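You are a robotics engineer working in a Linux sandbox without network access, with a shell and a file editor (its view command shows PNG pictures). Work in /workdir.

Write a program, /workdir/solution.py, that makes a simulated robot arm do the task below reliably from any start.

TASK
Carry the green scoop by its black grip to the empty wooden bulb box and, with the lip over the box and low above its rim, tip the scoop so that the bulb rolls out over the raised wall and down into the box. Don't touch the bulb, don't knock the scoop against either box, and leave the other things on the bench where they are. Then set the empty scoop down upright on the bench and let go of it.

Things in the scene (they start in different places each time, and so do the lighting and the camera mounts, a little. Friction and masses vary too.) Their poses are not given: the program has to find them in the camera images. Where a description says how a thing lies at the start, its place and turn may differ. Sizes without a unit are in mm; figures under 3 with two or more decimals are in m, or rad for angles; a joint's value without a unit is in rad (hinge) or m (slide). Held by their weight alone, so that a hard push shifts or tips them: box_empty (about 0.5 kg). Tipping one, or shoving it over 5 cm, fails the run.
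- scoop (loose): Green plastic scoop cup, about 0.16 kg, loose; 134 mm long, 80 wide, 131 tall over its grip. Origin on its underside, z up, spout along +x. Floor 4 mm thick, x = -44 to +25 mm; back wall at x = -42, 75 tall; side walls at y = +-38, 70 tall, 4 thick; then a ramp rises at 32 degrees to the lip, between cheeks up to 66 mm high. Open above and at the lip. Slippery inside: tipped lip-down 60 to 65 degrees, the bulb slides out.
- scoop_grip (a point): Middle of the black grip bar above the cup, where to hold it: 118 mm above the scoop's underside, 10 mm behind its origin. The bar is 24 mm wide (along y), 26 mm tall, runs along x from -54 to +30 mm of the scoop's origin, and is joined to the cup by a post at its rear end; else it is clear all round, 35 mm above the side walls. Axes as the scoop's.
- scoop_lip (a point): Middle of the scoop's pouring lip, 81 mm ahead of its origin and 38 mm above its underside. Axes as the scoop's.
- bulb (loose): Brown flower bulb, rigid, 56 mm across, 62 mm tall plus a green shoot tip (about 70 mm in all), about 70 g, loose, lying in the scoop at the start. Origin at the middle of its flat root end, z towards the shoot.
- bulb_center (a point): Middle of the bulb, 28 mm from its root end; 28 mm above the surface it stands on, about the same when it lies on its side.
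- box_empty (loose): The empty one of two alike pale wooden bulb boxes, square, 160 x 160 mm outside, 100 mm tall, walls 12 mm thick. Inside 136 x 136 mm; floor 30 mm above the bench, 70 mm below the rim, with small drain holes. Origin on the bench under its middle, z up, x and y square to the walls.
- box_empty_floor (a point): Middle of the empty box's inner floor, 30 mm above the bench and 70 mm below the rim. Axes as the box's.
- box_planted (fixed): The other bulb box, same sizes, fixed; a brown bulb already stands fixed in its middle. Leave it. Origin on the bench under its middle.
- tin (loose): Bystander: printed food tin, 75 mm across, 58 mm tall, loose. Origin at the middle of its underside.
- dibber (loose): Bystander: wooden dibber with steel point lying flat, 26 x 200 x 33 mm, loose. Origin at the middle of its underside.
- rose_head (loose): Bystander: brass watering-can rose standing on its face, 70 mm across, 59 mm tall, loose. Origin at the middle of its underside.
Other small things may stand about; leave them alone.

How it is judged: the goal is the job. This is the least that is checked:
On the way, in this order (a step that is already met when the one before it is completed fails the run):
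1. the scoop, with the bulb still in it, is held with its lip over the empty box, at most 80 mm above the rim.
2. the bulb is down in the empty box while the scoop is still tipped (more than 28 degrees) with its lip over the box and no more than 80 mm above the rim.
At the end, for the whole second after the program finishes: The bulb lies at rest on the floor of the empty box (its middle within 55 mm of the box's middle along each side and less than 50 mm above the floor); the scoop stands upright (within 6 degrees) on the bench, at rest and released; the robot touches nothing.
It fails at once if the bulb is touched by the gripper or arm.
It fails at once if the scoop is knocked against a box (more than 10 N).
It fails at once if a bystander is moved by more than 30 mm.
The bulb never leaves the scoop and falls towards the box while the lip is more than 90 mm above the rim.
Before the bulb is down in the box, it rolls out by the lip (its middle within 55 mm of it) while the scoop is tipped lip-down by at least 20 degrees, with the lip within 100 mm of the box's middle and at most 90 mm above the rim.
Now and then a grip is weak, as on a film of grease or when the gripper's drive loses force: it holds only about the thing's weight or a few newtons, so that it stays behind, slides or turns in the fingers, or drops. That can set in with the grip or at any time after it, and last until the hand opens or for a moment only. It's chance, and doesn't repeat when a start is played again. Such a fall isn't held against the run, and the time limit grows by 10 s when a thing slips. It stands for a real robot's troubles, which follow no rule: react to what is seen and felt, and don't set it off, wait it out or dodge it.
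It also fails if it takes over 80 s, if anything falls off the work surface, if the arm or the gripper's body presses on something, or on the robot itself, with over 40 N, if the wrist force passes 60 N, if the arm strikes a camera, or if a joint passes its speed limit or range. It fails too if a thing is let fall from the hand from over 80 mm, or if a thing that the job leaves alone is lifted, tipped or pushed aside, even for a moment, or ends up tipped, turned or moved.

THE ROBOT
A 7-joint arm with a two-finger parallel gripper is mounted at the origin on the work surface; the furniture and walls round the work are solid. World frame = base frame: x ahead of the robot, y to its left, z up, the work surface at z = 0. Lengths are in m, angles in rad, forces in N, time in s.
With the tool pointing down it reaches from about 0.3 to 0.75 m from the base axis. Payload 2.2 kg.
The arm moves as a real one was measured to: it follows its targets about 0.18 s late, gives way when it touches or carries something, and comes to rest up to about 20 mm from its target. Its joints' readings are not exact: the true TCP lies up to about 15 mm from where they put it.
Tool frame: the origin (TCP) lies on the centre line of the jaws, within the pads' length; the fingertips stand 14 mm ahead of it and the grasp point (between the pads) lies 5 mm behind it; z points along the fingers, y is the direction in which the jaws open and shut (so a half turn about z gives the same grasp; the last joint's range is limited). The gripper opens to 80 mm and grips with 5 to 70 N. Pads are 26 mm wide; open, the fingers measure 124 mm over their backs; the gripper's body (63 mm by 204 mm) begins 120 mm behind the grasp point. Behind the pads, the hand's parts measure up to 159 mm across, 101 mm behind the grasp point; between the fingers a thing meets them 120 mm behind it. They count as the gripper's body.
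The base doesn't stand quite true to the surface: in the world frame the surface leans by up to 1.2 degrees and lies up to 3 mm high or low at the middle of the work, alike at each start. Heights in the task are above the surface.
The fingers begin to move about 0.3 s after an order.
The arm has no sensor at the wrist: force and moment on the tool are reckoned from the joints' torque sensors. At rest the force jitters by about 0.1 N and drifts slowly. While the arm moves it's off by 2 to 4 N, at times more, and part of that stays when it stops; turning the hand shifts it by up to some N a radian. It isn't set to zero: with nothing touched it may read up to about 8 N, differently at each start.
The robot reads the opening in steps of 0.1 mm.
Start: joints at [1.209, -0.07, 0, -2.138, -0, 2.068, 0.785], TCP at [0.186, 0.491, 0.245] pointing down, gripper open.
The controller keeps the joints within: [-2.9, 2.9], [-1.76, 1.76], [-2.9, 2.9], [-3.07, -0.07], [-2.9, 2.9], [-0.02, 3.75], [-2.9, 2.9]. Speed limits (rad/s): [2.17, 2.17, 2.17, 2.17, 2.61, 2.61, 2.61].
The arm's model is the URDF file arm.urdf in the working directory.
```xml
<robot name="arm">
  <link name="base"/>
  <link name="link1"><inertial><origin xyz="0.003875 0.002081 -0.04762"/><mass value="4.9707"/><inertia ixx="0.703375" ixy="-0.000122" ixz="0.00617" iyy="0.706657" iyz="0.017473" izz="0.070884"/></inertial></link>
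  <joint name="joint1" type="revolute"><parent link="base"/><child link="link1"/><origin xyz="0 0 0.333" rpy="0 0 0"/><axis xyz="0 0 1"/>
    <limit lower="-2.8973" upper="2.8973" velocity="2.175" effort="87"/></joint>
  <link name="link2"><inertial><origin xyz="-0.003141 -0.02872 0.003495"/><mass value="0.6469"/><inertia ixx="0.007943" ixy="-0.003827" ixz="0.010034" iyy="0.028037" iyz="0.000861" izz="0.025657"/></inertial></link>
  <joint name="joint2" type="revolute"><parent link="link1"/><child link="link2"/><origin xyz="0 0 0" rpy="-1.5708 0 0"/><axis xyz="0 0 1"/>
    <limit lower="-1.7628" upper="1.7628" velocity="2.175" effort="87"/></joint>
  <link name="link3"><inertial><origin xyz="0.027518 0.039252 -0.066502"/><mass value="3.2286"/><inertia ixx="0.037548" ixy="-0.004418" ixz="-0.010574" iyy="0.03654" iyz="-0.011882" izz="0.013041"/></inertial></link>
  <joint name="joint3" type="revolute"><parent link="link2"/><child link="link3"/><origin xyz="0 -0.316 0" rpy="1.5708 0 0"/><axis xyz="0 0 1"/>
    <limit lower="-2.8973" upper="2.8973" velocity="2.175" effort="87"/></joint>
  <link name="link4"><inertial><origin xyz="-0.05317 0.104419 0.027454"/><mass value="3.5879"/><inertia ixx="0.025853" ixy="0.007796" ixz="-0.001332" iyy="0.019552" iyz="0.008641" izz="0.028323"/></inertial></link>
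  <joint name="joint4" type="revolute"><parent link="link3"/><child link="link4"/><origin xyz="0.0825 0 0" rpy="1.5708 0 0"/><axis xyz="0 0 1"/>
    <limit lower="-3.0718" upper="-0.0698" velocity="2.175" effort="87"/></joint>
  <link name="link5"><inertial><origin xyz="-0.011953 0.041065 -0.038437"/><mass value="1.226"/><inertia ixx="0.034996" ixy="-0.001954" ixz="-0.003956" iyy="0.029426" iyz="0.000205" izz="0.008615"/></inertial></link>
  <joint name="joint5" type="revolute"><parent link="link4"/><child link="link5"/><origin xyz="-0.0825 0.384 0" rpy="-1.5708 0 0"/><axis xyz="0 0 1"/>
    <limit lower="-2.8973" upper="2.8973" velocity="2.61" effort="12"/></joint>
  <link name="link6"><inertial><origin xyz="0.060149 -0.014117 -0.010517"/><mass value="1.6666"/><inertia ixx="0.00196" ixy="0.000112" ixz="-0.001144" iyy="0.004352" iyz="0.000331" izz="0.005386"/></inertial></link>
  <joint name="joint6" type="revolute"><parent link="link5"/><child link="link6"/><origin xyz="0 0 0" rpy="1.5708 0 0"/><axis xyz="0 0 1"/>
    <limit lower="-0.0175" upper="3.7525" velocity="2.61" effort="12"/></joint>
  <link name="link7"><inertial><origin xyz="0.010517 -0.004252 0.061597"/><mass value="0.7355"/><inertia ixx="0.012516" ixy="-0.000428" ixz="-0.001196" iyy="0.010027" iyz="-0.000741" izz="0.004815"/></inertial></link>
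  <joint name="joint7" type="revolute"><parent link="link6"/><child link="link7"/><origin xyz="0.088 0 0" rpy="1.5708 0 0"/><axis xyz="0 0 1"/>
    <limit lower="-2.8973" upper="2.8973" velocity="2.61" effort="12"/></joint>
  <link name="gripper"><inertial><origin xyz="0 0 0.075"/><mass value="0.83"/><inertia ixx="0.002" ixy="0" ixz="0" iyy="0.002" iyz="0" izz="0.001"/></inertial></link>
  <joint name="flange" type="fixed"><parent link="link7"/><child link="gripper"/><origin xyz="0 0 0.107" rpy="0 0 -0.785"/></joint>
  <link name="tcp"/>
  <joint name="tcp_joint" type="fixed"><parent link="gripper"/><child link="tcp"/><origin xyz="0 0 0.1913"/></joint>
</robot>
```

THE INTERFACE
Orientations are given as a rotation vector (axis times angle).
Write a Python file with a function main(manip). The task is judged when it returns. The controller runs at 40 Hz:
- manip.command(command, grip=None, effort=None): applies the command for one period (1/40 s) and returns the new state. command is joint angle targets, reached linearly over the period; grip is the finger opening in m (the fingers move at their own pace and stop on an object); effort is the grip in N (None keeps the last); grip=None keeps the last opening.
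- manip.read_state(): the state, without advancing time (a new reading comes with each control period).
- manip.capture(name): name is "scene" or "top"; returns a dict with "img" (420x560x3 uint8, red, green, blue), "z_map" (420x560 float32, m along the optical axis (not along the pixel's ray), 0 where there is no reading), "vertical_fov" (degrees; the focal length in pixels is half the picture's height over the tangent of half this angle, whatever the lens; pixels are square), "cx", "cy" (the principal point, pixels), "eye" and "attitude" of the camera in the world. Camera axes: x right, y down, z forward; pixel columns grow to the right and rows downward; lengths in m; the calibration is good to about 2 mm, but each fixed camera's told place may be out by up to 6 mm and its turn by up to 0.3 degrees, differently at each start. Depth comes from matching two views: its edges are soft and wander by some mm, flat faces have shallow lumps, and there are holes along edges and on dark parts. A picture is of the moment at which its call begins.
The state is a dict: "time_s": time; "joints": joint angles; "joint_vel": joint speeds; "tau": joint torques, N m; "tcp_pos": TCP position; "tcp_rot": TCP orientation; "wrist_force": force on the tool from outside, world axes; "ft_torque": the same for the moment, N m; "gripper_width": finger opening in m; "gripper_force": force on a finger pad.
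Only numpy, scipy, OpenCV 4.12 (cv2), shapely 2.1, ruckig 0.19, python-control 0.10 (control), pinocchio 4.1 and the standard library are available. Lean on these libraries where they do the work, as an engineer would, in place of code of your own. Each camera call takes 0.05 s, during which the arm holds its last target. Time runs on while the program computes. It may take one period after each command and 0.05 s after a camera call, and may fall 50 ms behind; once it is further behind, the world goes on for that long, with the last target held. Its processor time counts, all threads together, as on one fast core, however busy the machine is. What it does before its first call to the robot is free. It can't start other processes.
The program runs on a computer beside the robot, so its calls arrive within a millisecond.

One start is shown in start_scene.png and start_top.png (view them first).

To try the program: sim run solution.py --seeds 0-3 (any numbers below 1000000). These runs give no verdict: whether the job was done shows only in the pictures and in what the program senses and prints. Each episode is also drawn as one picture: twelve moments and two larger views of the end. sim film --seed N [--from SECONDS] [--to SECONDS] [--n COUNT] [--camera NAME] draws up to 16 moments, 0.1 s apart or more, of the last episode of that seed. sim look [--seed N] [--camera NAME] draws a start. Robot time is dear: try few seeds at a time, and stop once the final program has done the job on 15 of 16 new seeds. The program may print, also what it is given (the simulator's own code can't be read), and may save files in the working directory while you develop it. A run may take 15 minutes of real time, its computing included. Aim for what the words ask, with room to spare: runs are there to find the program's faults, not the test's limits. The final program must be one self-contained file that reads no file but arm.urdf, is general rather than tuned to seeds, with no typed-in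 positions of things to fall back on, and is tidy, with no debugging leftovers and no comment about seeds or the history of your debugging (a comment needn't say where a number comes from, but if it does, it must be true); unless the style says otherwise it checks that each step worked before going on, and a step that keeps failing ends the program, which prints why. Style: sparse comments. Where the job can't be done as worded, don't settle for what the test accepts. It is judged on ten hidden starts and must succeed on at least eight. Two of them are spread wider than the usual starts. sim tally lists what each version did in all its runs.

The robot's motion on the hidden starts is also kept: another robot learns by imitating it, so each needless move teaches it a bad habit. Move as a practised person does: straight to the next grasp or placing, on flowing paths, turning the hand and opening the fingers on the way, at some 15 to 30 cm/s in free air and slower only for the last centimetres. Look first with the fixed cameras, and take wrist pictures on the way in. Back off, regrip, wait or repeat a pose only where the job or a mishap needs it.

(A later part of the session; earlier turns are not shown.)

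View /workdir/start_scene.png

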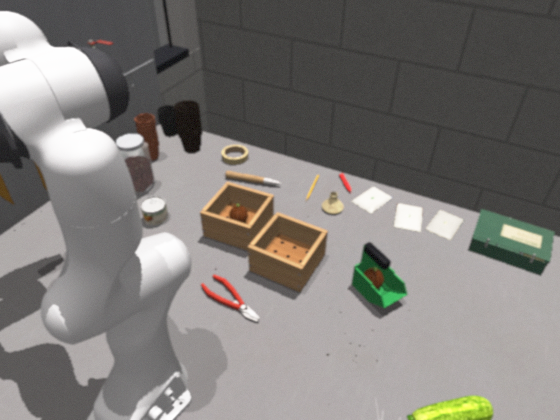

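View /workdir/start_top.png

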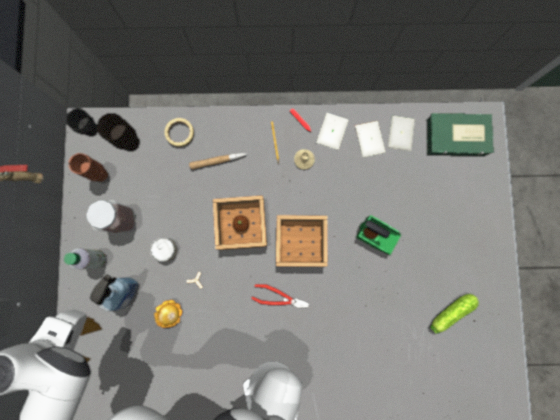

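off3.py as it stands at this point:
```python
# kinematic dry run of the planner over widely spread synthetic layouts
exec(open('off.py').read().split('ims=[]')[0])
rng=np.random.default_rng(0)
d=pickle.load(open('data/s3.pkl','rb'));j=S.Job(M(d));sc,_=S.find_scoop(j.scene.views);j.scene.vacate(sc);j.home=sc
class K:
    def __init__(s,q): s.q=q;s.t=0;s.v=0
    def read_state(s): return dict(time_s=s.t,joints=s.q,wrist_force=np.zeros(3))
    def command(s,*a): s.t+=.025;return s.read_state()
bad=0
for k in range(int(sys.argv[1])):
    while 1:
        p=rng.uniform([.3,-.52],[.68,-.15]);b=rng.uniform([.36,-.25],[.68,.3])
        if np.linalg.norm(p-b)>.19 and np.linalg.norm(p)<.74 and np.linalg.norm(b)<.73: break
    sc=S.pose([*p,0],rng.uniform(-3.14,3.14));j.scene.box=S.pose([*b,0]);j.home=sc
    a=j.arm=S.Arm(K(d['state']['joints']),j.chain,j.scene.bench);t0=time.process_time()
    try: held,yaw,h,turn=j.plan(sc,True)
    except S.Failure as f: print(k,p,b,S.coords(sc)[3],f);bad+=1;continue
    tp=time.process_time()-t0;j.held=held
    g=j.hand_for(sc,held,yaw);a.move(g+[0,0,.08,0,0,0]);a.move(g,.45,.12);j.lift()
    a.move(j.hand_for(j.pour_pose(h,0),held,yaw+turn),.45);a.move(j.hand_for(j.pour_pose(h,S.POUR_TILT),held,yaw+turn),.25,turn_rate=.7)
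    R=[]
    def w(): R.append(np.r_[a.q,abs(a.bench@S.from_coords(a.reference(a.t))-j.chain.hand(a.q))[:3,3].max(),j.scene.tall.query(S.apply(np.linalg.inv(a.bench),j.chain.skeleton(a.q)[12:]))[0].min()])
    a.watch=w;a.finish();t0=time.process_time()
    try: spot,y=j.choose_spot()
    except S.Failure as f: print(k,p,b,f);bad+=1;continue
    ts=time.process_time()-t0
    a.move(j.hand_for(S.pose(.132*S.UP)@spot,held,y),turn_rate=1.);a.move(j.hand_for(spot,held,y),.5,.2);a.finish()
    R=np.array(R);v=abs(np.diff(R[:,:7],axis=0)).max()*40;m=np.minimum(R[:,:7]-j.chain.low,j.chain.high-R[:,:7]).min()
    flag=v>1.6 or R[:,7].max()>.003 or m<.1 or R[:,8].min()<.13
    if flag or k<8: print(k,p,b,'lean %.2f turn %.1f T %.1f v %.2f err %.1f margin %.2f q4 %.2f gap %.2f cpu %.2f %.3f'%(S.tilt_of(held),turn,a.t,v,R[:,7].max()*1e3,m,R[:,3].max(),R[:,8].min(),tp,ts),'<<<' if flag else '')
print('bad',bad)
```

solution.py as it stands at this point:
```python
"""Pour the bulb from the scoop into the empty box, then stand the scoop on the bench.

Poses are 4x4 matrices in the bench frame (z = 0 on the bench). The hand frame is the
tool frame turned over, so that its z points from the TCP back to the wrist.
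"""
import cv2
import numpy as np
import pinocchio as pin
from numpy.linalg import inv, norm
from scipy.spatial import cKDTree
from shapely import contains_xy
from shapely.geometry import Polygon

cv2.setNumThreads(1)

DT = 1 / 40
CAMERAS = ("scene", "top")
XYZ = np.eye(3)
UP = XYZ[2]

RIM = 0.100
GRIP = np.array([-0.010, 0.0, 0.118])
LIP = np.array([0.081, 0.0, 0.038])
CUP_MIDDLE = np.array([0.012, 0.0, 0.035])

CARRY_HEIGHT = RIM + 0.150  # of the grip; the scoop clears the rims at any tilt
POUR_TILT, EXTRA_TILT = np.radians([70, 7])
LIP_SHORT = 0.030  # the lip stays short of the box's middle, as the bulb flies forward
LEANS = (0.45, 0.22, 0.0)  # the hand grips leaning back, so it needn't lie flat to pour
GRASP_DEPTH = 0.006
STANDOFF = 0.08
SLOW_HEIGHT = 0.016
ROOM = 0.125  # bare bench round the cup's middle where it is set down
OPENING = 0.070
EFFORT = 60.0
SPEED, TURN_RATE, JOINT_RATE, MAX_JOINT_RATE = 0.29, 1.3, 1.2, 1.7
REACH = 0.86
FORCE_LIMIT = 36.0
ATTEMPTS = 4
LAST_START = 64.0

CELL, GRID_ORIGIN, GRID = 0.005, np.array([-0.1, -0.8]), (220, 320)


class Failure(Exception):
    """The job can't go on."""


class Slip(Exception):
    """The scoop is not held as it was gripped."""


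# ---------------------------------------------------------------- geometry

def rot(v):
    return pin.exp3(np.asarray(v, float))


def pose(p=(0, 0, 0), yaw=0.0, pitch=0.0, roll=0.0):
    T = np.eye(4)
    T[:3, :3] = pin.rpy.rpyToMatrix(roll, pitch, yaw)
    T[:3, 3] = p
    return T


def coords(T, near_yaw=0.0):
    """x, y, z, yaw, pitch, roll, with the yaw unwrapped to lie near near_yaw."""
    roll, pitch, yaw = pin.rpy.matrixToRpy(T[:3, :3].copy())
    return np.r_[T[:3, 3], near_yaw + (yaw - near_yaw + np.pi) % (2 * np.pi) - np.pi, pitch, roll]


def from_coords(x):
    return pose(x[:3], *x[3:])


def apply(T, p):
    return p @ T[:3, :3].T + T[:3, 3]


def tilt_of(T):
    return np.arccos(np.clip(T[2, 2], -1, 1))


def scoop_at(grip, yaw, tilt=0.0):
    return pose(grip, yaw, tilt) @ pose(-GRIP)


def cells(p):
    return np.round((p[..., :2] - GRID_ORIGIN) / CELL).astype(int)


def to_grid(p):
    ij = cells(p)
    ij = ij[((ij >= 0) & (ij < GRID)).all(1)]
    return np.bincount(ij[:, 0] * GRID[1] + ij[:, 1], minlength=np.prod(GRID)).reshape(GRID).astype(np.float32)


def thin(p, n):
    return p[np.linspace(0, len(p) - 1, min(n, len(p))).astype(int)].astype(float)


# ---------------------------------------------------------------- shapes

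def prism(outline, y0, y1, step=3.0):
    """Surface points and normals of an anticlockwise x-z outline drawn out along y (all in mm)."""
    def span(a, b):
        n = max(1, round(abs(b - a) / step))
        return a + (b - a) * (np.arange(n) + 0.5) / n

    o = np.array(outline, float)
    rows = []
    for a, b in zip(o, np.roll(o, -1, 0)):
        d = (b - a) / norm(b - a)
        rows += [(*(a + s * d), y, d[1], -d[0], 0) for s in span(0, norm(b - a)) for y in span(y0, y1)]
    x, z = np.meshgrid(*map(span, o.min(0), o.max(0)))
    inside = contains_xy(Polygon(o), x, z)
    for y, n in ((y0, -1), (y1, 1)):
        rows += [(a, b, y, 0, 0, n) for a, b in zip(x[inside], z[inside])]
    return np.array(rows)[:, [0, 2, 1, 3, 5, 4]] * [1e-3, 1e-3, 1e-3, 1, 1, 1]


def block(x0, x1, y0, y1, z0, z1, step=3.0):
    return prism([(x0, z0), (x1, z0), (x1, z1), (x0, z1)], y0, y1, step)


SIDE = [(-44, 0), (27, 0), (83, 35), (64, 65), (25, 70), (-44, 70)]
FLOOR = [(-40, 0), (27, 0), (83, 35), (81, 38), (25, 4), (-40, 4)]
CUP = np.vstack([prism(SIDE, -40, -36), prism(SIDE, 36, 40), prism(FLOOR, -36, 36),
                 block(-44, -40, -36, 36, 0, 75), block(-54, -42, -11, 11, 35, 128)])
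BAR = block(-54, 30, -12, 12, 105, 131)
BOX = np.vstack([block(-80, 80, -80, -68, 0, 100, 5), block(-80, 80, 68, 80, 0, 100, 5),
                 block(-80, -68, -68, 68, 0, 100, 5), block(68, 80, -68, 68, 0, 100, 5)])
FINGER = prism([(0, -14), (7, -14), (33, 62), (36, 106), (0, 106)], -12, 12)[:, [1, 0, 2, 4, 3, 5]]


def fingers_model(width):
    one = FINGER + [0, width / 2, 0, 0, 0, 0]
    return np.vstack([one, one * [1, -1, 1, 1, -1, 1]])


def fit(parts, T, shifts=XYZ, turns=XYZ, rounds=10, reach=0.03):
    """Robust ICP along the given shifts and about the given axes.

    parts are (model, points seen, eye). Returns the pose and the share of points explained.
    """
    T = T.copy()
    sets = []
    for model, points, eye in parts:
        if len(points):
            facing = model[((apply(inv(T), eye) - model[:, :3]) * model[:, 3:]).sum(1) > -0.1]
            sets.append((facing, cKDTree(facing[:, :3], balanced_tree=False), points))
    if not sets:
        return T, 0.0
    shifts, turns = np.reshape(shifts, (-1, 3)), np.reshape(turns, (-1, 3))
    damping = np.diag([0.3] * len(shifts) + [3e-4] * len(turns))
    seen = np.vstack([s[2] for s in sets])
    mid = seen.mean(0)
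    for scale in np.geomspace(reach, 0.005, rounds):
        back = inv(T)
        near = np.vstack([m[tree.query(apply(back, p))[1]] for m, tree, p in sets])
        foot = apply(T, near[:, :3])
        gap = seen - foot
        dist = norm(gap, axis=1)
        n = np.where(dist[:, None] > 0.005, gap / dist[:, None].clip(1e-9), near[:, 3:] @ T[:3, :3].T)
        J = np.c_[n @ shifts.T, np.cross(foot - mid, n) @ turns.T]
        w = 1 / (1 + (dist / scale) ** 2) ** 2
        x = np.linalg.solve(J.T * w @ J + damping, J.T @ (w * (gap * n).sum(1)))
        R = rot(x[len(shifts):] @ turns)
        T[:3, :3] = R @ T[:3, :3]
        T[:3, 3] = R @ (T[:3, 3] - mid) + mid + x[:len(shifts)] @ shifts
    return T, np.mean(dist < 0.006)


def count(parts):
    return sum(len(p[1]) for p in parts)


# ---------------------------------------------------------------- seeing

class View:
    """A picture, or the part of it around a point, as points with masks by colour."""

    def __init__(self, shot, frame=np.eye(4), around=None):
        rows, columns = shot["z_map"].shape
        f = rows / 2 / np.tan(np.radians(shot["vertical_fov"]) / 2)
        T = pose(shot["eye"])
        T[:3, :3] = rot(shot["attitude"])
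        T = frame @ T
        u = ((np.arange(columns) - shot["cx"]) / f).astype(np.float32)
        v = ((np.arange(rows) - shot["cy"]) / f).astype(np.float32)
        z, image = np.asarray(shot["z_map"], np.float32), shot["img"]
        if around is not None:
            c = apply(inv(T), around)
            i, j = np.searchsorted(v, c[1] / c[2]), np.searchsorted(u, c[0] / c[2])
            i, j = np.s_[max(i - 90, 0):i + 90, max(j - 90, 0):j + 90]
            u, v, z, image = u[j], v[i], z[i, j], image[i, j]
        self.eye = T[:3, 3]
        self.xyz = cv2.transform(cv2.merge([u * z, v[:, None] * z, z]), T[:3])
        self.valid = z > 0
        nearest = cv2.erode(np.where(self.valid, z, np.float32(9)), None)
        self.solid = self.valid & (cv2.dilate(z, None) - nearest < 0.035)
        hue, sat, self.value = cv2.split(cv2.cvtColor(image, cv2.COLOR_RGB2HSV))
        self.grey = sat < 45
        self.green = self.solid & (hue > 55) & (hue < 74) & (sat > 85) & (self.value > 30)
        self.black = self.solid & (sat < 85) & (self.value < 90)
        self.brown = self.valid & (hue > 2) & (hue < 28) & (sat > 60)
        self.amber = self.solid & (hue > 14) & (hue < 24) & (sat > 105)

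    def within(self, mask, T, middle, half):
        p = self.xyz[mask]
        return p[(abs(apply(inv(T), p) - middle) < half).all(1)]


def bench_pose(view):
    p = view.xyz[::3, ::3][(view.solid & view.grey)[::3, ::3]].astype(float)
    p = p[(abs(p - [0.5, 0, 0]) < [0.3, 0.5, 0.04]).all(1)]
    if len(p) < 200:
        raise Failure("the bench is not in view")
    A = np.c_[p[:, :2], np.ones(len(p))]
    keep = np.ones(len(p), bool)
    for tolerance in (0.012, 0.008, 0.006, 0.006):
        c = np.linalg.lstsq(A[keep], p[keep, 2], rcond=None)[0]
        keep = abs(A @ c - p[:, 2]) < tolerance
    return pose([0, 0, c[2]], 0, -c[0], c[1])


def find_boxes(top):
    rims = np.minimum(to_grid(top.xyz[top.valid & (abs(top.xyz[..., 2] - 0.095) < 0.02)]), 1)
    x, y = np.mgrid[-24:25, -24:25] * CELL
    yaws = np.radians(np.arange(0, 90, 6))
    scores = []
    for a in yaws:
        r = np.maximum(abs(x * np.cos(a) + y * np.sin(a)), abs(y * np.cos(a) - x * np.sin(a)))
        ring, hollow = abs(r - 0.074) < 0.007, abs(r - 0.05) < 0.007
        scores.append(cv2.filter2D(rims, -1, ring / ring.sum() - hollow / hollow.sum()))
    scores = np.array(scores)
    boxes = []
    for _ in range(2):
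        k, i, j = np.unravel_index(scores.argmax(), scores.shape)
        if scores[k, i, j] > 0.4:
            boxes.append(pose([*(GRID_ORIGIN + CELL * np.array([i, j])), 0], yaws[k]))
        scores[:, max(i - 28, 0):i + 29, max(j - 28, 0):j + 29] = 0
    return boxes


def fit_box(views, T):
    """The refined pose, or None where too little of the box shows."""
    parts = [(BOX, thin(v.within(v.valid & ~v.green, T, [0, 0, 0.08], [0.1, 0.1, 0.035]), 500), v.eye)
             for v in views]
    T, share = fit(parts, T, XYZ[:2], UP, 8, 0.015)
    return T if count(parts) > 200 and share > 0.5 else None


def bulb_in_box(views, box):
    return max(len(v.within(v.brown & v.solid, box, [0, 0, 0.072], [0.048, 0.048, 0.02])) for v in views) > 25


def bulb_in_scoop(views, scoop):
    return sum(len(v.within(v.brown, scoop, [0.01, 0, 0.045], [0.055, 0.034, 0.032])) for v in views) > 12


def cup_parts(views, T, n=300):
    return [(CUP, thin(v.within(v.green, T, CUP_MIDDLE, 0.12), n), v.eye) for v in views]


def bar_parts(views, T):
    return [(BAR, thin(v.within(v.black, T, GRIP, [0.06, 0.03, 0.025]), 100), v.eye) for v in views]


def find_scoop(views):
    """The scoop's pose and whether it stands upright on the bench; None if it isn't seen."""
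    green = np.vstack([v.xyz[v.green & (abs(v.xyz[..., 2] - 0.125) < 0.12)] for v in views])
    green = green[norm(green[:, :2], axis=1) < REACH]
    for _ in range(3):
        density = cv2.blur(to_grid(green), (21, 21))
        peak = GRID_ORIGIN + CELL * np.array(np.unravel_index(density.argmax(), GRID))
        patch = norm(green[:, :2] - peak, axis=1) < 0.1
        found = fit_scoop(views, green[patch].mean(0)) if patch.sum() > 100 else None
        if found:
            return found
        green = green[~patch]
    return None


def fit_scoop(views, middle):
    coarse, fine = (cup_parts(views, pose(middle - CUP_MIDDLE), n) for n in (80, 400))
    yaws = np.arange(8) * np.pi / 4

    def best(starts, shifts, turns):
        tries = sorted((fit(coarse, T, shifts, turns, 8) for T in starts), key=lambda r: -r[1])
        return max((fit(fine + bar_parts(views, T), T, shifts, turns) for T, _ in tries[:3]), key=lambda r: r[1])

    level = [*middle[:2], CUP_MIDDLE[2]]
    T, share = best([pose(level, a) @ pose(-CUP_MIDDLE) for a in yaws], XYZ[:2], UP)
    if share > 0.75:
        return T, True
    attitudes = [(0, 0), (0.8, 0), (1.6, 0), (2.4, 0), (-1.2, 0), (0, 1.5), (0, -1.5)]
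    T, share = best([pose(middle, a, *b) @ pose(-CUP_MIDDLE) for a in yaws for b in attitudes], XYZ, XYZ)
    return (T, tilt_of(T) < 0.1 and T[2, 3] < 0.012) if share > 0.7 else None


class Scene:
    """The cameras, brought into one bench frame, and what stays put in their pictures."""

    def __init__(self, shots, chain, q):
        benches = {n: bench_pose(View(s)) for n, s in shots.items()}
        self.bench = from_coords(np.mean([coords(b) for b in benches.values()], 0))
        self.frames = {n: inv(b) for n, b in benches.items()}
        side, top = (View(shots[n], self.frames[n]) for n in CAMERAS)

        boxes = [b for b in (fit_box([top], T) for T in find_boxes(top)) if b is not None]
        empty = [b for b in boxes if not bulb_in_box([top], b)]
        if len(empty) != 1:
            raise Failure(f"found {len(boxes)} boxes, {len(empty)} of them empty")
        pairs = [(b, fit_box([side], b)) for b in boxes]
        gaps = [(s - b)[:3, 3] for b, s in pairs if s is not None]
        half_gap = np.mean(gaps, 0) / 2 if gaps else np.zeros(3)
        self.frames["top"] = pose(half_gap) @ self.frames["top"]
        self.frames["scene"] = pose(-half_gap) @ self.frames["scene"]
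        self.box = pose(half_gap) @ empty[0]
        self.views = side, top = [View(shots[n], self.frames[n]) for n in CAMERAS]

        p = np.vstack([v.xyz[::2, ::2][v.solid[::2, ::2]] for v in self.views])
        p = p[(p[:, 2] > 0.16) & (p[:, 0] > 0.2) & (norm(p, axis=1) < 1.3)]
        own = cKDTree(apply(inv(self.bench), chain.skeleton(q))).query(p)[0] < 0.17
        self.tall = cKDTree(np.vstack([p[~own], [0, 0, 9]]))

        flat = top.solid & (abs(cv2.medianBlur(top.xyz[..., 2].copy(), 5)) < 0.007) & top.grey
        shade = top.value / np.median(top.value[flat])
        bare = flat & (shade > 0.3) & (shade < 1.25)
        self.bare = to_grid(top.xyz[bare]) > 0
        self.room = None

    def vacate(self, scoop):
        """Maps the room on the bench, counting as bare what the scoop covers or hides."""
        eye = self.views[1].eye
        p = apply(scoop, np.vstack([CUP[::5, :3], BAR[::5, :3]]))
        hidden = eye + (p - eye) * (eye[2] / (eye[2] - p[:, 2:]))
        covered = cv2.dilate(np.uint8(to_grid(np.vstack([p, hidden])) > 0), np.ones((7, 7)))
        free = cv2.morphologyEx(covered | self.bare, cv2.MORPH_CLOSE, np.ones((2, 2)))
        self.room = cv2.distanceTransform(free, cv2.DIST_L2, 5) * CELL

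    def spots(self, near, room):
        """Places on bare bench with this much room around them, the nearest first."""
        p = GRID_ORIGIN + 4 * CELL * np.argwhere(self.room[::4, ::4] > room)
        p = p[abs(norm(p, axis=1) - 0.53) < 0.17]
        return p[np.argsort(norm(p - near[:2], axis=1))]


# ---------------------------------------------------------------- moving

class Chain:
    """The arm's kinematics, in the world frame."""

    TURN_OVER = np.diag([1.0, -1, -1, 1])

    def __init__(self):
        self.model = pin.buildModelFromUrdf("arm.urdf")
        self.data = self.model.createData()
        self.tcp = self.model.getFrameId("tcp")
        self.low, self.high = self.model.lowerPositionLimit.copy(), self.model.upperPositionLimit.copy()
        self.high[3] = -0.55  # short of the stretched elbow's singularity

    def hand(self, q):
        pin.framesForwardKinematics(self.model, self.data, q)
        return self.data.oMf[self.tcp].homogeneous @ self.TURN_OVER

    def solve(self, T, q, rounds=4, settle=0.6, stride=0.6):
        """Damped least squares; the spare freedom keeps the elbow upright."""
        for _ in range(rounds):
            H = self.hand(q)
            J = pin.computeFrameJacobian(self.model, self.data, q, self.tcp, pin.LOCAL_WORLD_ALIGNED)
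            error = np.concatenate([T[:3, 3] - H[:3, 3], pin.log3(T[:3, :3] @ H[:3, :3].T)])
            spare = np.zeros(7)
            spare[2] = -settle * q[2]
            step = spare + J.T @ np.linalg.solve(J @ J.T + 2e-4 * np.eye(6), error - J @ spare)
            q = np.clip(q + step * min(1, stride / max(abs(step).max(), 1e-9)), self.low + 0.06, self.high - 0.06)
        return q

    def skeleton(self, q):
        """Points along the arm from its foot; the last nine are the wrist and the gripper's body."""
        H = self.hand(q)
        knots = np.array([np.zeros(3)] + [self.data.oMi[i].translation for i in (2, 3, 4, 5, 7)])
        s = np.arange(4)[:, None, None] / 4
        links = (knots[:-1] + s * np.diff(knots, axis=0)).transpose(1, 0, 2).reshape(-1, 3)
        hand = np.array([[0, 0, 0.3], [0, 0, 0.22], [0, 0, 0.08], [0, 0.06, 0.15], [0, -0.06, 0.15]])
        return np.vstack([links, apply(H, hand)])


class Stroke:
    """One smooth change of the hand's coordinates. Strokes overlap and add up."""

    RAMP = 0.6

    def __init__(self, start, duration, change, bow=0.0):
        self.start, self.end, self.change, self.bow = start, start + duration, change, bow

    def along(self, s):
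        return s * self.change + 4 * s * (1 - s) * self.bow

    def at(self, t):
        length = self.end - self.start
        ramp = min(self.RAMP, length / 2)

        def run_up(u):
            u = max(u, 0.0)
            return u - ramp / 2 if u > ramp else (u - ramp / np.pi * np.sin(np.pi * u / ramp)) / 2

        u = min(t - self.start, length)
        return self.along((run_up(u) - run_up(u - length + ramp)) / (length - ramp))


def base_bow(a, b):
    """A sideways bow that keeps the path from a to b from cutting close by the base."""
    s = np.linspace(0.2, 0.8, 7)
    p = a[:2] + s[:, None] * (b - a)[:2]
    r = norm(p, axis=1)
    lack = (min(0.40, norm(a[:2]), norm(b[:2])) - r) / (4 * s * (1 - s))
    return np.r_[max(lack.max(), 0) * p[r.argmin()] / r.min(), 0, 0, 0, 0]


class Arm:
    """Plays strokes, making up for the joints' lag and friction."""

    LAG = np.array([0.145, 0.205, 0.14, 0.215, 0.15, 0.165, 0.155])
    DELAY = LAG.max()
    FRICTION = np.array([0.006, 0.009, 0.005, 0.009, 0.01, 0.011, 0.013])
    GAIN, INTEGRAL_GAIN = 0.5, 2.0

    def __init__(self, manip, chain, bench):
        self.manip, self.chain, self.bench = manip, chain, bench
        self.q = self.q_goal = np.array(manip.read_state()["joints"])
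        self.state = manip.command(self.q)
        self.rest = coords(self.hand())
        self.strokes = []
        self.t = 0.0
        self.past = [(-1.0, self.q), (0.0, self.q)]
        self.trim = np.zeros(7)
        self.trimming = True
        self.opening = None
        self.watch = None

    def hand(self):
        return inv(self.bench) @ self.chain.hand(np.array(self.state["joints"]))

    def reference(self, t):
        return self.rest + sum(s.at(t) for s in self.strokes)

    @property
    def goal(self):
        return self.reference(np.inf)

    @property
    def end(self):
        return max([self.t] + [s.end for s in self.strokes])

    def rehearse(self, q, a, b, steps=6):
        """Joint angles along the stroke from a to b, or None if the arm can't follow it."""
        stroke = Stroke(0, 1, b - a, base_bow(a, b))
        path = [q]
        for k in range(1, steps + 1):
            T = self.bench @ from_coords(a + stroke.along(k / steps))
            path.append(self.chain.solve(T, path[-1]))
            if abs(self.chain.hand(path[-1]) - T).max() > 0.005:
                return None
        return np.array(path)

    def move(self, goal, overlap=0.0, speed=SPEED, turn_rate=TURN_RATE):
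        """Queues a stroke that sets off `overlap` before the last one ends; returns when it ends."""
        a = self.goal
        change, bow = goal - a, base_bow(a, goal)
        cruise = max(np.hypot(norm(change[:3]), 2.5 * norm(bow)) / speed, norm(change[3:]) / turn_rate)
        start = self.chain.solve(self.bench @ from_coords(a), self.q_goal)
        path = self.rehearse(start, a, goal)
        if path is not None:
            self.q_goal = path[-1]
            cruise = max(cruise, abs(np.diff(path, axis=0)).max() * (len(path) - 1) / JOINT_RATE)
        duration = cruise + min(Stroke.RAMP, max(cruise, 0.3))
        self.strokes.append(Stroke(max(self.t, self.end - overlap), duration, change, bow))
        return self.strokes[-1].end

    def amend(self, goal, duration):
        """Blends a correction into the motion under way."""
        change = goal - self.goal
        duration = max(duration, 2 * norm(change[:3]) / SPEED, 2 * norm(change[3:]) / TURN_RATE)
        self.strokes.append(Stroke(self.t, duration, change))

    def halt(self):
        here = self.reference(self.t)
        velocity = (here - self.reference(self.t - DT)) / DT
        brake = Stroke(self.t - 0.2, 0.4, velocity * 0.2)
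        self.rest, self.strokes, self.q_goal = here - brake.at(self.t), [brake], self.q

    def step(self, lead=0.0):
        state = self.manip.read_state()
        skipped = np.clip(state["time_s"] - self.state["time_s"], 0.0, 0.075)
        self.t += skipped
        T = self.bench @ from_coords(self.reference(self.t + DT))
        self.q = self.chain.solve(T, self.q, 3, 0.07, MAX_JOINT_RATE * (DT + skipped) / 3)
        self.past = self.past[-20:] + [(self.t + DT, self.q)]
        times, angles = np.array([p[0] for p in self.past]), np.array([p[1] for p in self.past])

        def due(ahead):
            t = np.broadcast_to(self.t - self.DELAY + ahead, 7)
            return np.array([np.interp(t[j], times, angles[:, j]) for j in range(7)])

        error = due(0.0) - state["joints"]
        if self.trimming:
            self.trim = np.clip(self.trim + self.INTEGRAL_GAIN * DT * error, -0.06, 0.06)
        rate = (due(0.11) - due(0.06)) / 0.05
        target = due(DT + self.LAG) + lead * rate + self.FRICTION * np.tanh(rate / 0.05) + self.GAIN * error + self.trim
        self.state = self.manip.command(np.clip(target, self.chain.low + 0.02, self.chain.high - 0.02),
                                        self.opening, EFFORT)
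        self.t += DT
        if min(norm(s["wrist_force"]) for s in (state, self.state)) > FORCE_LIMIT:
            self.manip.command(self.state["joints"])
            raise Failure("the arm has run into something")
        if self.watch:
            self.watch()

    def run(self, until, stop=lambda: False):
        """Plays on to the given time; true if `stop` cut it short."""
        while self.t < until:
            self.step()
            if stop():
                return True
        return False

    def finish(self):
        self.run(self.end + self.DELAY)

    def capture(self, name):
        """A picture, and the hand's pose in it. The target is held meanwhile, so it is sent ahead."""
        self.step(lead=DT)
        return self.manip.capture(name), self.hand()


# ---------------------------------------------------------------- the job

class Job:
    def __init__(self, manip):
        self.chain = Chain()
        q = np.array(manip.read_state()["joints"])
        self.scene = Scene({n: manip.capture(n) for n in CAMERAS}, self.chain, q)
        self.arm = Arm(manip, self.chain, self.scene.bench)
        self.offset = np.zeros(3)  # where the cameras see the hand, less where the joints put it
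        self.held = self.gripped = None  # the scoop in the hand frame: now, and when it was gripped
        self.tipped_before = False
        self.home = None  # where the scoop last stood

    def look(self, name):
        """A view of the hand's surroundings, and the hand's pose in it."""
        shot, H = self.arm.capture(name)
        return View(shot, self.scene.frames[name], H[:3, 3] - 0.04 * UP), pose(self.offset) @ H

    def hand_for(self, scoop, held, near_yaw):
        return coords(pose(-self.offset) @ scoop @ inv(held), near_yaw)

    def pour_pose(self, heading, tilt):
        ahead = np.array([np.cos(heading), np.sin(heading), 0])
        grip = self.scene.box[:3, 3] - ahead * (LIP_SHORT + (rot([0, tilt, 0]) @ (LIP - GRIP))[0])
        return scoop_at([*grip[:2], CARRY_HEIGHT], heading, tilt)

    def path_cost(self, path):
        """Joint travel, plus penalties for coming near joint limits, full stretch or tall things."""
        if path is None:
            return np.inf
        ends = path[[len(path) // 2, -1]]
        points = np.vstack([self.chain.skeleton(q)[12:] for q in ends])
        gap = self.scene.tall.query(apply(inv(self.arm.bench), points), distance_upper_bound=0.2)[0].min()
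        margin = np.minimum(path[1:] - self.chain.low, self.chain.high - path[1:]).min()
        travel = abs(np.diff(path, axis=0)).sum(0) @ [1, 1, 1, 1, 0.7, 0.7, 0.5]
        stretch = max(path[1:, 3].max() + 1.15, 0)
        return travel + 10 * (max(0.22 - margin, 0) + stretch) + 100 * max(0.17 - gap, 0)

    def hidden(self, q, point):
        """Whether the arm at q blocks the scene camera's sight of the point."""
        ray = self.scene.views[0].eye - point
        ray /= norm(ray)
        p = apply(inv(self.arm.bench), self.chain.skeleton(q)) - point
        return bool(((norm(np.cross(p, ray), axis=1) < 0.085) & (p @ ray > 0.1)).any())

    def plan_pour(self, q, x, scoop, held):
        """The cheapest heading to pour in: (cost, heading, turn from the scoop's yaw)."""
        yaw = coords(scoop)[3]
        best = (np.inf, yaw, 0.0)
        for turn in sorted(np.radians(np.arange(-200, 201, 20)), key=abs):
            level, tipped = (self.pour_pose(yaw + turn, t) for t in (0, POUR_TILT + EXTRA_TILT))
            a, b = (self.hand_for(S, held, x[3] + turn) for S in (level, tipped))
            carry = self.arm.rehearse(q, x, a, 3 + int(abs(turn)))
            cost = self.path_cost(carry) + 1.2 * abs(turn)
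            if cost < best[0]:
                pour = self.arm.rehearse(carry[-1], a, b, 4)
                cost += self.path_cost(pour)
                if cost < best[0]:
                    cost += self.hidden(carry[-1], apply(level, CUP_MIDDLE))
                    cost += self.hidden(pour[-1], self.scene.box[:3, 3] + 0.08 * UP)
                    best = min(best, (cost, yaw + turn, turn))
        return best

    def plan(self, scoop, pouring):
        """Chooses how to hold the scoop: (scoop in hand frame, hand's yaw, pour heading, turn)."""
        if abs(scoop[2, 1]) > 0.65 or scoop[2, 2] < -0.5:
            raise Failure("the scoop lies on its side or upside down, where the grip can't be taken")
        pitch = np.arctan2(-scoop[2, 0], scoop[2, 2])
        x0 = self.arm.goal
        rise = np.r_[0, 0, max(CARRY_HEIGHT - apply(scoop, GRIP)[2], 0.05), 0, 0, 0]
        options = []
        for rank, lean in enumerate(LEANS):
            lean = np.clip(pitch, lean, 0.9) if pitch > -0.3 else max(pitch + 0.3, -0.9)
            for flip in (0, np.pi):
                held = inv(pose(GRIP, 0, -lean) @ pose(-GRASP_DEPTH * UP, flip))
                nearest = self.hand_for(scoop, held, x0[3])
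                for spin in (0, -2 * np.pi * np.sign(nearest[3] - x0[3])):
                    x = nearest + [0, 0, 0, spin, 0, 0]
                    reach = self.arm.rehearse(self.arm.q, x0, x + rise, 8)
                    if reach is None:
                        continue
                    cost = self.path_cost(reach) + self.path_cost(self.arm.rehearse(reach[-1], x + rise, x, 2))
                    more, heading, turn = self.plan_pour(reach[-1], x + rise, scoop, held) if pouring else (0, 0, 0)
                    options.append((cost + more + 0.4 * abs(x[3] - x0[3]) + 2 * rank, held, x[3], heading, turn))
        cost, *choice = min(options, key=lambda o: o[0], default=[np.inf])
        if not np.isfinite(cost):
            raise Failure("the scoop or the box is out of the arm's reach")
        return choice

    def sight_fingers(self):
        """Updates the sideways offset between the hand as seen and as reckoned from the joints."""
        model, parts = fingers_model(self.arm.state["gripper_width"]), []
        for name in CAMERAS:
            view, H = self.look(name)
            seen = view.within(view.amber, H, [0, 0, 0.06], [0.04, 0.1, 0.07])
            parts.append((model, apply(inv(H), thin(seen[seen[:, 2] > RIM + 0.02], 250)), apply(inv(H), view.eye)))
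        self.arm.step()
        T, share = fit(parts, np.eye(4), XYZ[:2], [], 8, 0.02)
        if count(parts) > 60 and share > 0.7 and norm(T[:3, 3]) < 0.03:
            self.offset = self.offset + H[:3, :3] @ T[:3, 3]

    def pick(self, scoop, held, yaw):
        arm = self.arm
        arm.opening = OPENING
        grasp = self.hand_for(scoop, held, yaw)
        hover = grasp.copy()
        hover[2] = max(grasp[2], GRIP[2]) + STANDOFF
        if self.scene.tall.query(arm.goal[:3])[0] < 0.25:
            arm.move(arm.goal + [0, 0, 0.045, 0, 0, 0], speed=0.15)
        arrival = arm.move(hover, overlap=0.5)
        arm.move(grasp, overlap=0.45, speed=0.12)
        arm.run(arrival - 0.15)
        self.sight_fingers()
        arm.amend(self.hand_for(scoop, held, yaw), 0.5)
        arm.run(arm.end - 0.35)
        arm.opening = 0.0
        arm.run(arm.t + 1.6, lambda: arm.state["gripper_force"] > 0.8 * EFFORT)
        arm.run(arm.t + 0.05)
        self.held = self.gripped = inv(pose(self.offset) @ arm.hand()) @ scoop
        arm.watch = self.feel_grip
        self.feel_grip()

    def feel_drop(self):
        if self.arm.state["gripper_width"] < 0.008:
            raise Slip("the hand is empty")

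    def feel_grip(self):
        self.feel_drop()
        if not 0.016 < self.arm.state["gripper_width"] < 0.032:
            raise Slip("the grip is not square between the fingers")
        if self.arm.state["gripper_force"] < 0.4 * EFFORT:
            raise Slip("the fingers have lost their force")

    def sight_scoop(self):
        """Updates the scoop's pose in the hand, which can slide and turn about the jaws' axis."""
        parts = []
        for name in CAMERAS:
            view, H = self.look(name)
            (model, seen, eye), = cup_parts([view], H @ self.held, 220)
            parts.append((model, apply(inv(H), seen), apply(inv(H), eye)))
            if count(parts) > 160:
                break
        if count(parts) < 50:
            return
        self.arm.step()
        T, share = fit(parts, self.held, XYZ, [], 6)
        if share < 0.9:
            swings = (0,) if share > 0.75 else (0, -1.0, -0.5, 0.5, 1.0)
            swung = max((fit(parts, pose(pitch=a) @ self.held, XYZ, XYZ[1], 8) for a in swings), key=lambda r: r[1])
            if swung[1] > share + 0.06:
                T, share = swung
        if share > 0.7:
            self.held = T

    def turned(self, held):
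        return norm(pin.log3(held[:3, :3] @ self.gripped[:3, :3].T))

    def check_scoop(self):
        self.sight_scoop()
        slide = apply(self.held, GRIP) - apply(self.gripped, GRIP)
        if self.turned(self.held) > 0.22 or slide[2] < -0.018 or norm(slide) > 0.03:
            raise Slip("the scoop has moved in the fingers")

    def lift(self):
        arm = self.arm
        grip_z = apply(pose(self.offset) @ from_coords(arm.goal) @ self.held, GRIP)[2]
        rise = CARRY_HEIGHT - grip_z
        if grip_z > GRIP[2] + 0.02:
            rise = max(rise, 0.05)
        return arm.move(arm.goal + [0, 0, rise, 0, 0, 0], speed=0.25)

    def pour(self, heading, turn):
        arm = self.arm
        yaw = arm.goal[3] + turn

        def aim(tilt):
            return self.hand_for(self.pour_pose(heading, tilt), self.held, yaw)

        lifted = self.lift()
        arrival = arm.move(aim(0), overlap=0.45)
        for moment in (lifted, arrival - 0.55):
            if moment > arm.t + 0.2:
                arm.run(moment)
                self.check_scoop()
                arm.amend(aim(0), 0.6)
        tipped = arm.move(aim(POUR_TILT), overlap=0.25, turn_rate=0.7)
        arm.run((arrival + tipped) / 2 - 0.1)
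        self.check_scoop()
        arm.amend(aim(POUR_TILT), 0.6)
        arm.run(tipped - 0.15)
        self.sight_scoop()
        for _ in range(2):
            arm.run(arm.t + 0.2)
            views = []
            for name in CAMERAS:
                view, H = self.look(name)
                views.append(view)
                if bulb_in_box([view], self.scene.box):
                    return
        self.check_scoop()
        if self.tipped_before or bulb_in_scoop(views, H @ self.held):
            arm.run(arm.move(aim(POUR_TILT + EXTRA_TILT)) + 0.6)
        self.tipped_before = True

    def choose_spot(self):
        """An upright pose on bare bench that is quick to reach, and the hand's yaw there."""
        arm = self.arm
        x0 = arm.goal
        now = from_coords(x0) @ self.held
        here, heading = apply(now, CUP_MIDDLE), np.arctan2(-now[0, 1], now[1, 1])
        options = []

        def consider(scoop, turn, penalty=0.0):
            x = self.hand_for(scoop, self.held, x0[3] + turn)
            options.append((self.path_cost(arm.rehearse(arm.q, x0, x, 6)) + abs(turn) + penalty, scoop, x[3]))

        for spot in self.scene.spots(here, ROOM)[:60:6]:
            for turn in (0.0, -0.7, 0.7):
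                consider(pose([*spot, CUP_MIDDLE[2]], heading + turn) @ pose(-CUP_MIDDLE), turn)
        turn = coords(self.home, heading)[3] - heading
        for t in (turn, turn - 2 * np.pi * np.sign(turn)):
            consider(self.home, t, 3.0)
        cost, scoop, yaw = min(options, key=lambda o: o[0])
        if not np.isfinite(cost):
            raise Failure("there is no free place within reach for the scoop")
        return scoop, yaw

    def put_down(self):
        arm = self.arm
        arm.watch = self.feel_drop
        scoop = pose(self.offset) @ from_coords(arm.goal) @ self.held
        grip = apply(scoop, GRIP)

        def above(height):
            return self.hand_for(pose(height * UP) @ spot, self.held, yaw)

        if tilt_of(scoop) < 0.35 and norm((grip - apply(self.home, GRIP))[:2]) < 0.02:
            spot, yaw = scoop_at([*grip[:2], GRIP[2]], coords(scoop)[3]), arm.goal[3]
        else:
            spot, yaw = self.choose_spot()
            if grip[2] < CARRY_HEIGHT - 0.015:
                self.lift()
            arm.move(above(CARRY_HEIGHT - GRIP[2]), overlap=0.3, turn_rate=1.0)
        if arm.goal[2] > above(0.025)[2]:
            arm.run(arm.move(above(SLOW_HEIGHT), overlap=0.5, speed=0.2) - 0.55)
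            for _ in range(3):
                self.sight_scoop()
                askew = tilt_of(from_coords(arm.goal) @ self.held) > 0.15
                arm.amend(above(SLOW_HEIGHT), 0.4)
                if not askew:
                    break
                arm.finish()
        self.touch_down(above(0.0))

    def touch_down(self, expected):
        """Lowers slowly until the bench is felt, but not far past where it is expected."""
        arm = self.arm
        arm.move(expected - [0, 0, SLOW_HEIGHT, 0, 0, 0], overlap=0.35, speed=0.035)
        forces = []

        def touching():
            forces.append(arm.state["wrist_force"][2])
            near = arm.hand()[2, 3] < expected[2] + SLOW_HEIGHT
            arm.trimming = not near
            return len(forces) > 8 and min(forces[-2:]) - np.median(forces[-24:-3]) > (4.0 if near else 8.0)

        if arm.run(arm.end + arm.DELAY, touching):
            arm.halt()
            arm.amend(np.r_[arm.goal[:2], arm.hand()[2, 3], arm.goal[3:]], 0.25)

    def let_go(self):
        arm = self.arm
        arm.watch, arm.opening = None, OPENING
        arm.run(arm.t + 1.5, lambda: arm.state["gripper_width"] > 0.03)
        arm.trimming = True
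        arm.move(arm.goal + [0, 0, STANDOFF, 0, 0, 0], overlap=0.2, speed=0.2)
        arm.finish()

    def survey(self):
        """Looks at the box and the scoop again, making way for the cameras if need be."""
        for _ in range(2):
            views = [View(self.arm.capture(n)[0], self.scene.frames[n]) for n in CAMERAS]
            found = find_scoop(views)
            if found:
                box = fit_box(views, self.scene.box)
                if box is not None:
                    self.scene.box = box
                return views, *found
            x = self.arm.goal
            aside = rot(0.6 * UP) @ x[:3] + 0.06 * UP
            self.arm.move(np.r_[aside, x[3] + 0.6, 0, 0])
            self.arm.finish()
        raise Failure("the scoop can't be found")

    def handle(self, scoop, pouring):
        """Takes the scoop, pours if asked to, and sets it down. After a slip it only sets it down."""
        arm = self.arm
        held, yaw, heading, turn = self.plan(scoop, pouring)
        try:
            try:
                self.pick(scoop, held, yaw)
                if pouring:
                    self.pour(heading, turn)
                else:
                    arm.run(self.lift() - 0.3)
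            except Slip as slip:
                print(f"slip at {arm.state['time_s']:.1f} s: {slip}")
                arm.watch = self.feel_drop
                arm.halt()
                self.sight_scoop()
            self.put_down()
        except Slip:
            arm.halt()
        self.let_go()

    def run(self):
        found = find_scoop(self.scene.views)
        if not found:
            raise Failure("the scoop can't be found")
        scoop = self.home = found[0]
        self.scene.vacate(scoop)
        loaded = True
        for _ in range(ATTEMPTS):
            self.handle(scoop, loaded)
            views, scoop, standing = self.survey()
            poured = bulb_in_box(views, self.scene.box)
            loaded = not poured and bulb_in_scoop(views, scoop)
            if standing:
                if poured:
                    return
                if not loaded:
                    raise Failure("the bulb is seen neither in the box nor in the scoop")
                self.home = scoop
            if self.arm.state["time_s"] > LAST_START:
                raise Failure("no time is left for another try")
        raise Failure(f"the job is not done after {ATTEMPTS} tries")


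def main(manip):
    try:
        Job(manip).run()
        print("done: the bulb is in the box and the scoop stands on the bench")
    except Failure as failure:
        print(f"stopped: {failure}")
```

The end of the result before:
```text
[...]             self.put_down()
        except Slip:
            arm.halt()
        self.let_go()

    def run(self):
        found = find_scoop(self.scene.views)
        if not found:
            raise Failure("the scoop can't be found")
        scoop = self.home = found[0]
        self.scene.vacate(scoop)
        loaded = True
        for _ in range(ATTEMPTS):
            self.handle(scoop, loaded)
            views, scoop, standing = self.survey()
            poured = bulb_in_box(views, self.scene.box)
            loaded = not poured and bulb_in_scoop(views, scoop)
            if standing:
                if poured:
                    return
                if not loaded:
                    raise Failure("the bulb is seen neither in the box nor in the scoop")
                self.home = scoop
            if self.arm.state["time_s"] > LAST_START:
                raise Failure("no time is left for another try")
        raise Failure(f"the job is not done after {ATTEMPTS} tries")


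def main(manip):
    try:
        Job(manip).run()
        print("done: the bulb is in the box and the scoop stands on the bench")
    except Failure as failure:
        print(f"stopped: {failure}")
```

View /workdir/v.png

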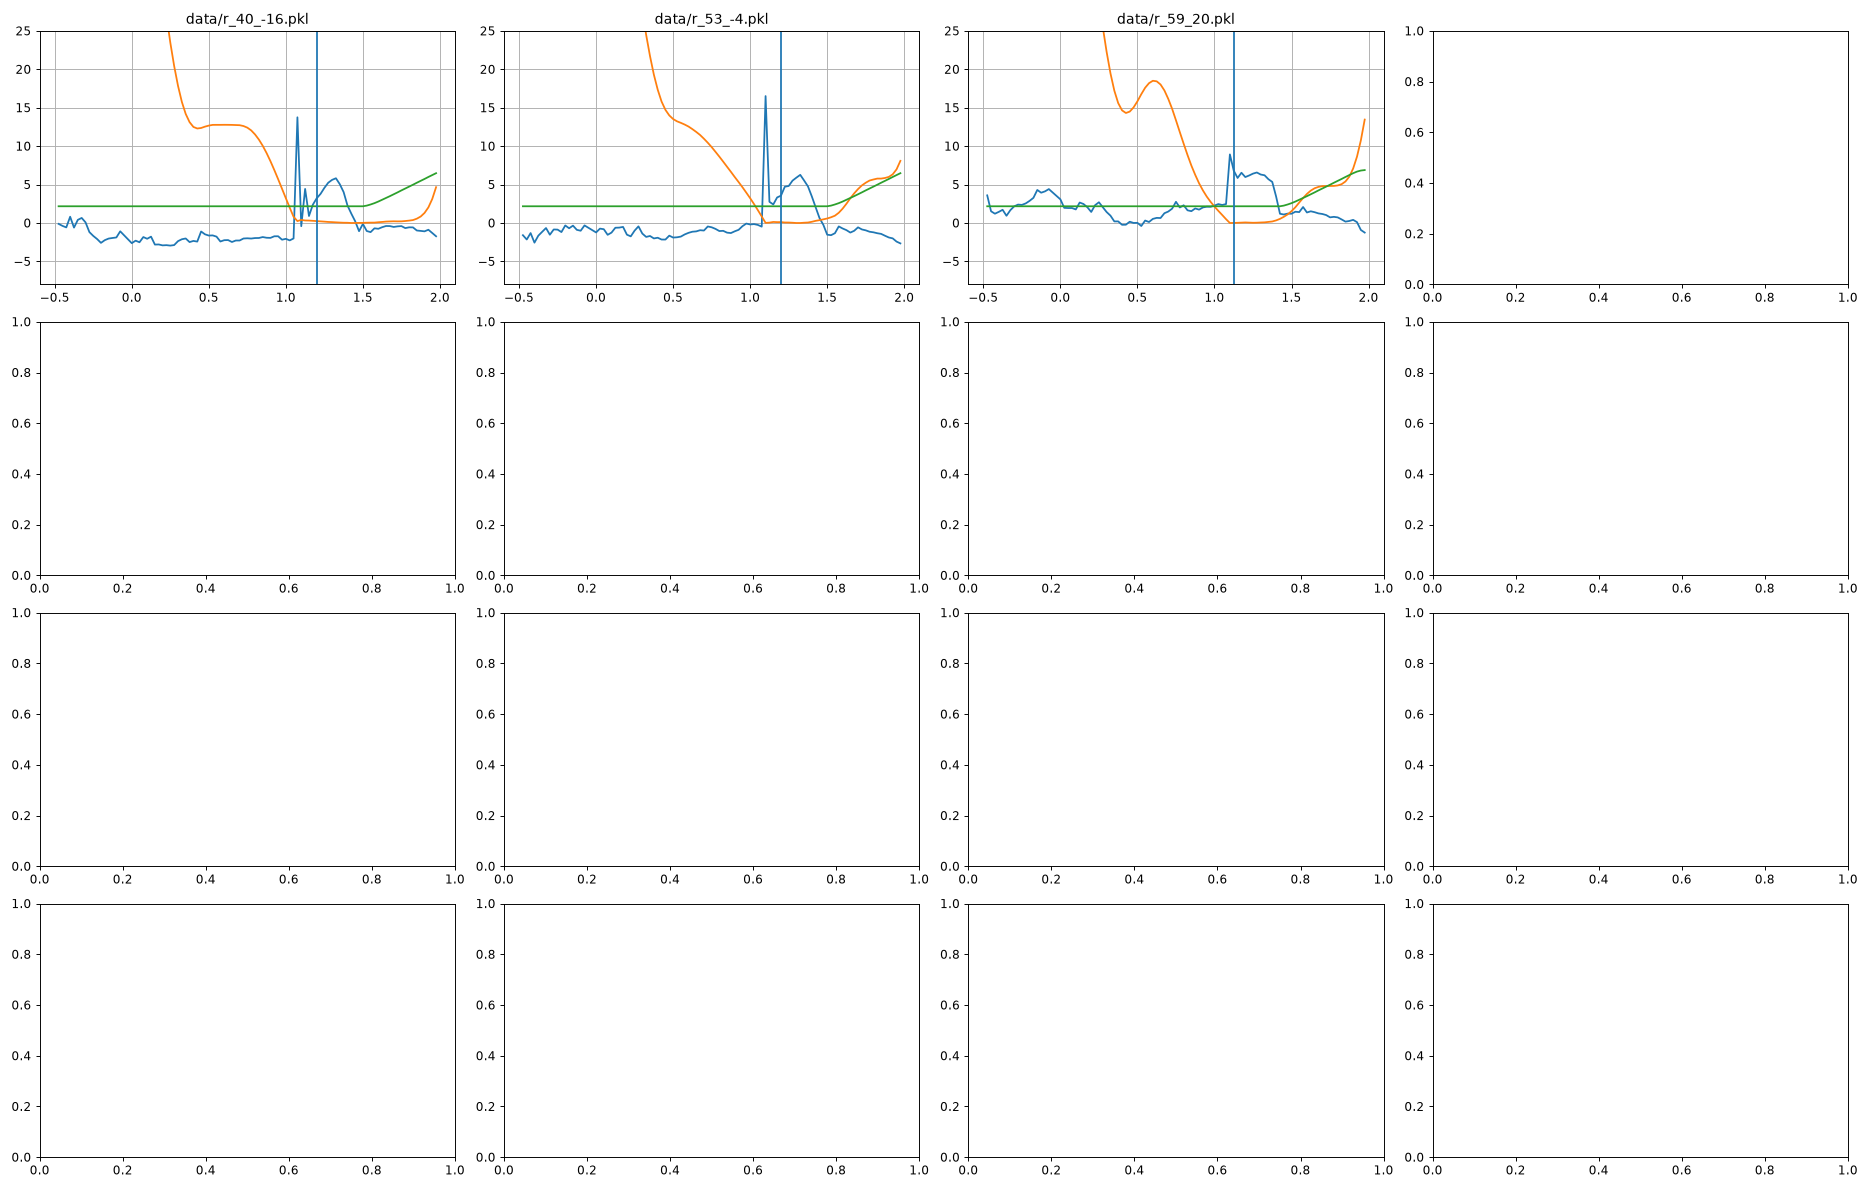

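```bash
cd /workdir; python3 - <<'E'
exec(open('ed.py').read())
rep('"""Points along the arm from its foot; the last nine are the wrist and the gripper\'s body."""','"""Points along the arm: twelve from its foot up to the elbow, then the forearm and the hand."""')
rep("""        return travel + 10 * (max(0.22 - margin, 0) + stretch) + 100 * max(0.17 - gap, 0)""","""        column = norm(points[points[:, 2] < 0.5, :2], axis=1).min()
        return travel + 10 * (max(0.22 - margin, 0) + stretch) + 100 * (max(0.17 - gap, 0) + max(0.22 - column, 0))""")
rep("for coming near joint limits, full stretch or tall things.","for nearing joint limits, full stretch, tall things or the arm's column.")
between("    def survey(self):","    def handle(",'''    def survey(self):
        """The scoop's pose, whether it stands, and where the bulb is: "box", "scoop" or None."""
        for aside in (False, True):
            if aside:
                x = self.arm.goal
                swing = -np.copysign(0.6, x[1])
                self.arm.move(np.r_[rot(swing * UP) @ x[:3] + 0.06 * UP, x[3] + swing, 0, 0])
                self.arm.finish()
            views = [View(self.arm.capture(n)[0], self.scene.frames[n]) for n in CAMERAS]
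            found = find_scoop(views)
            box = fit_box(views, self.scene.box)
            if box is not None:
                self.scene.box = box
            if found and bulb_in_box(views, self.scene.box):
                return *found, "box"
            if found and bulb_in_scoop(views, found[0]):
                return *found, "scoop"
        if not found:
            raise Failure("the scoop can't be found")
        return *found, None

''')
rep("        except Slip:\n            arm.halt()","        except Slip:\n            print(f\"the scoop is out of the hand at {arm.state['time_s']:.1f} s\")\n            arm.halt()")
between("        loaded = True\n","            if self.arm.state[\"time_s\"] > LAST",'''        bulb = "scoop"
        for _ in range(ATTEMPTS):
            self.handle(scoop, pouring=bulb == "scoop")
            scoop, standing, bulb = self.survey()
            if standing:
                if bulb == "box":
                    return
                if bulb is None:
                    raise Failure("the bulb is seen neither in the box nor in the scoop")
                self.home = scoop
''')
save()
s=open('off3.py').read().replace("skeleton(a.q)[12:]))[0].min()])","skeleton(a.q)[12:]))[0].min() if a.t>3 else 1,(lambda p:np.linalg.norm(p[p[:,2]<.5,:2],axis=1).min())(j.chain.skeleton(a.q)[12:])])").replace("R[:,8].min()<.13","R[:,8].min()<.14 or R[:,9].min()<.19").replace("flag or k<8","flag").replace("'<<<' if flag else ''","R[:,9].min().round(2)")
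open('off3.py','w').write(s)
E
OMP_NUM_THREADS=1 OPENBLAS_NUM_THREADS=1 python3 off3.py 150 | tail -20; awk 'length>120{print FILENAME": "FNR}' solution.py; python3 -m pyflakes solution.py 2>&1 | head; wc -l solution.py
```

```text
27 [ 0.37 -0.31] [0.55 0.28] lean 0.45 turn 1.7 T 13.8 v 0.78 err 0.0 margin 0.69 q4 -1.50 gap 0.14 cpu 0.24 0.130 0.28
76 [ 0.51 -0.45] [0.38 0.18] lean 0.00 turn 0.7 T 13.4 v 1.22 err 0.0 margin 0.21 q4 -1.51 gap 0.17 cpu 0.42 0.080 0.17
82 [ 0.37 -0.16] [0.65 0.28] lean 0.00 turn 1.4 T 12.9 v 1.05 err 0.0 margin 0.35 q4 -1.23 gap 0.12 cpu 0.37 0.133 0.22
bad 0
886 solution.py
```

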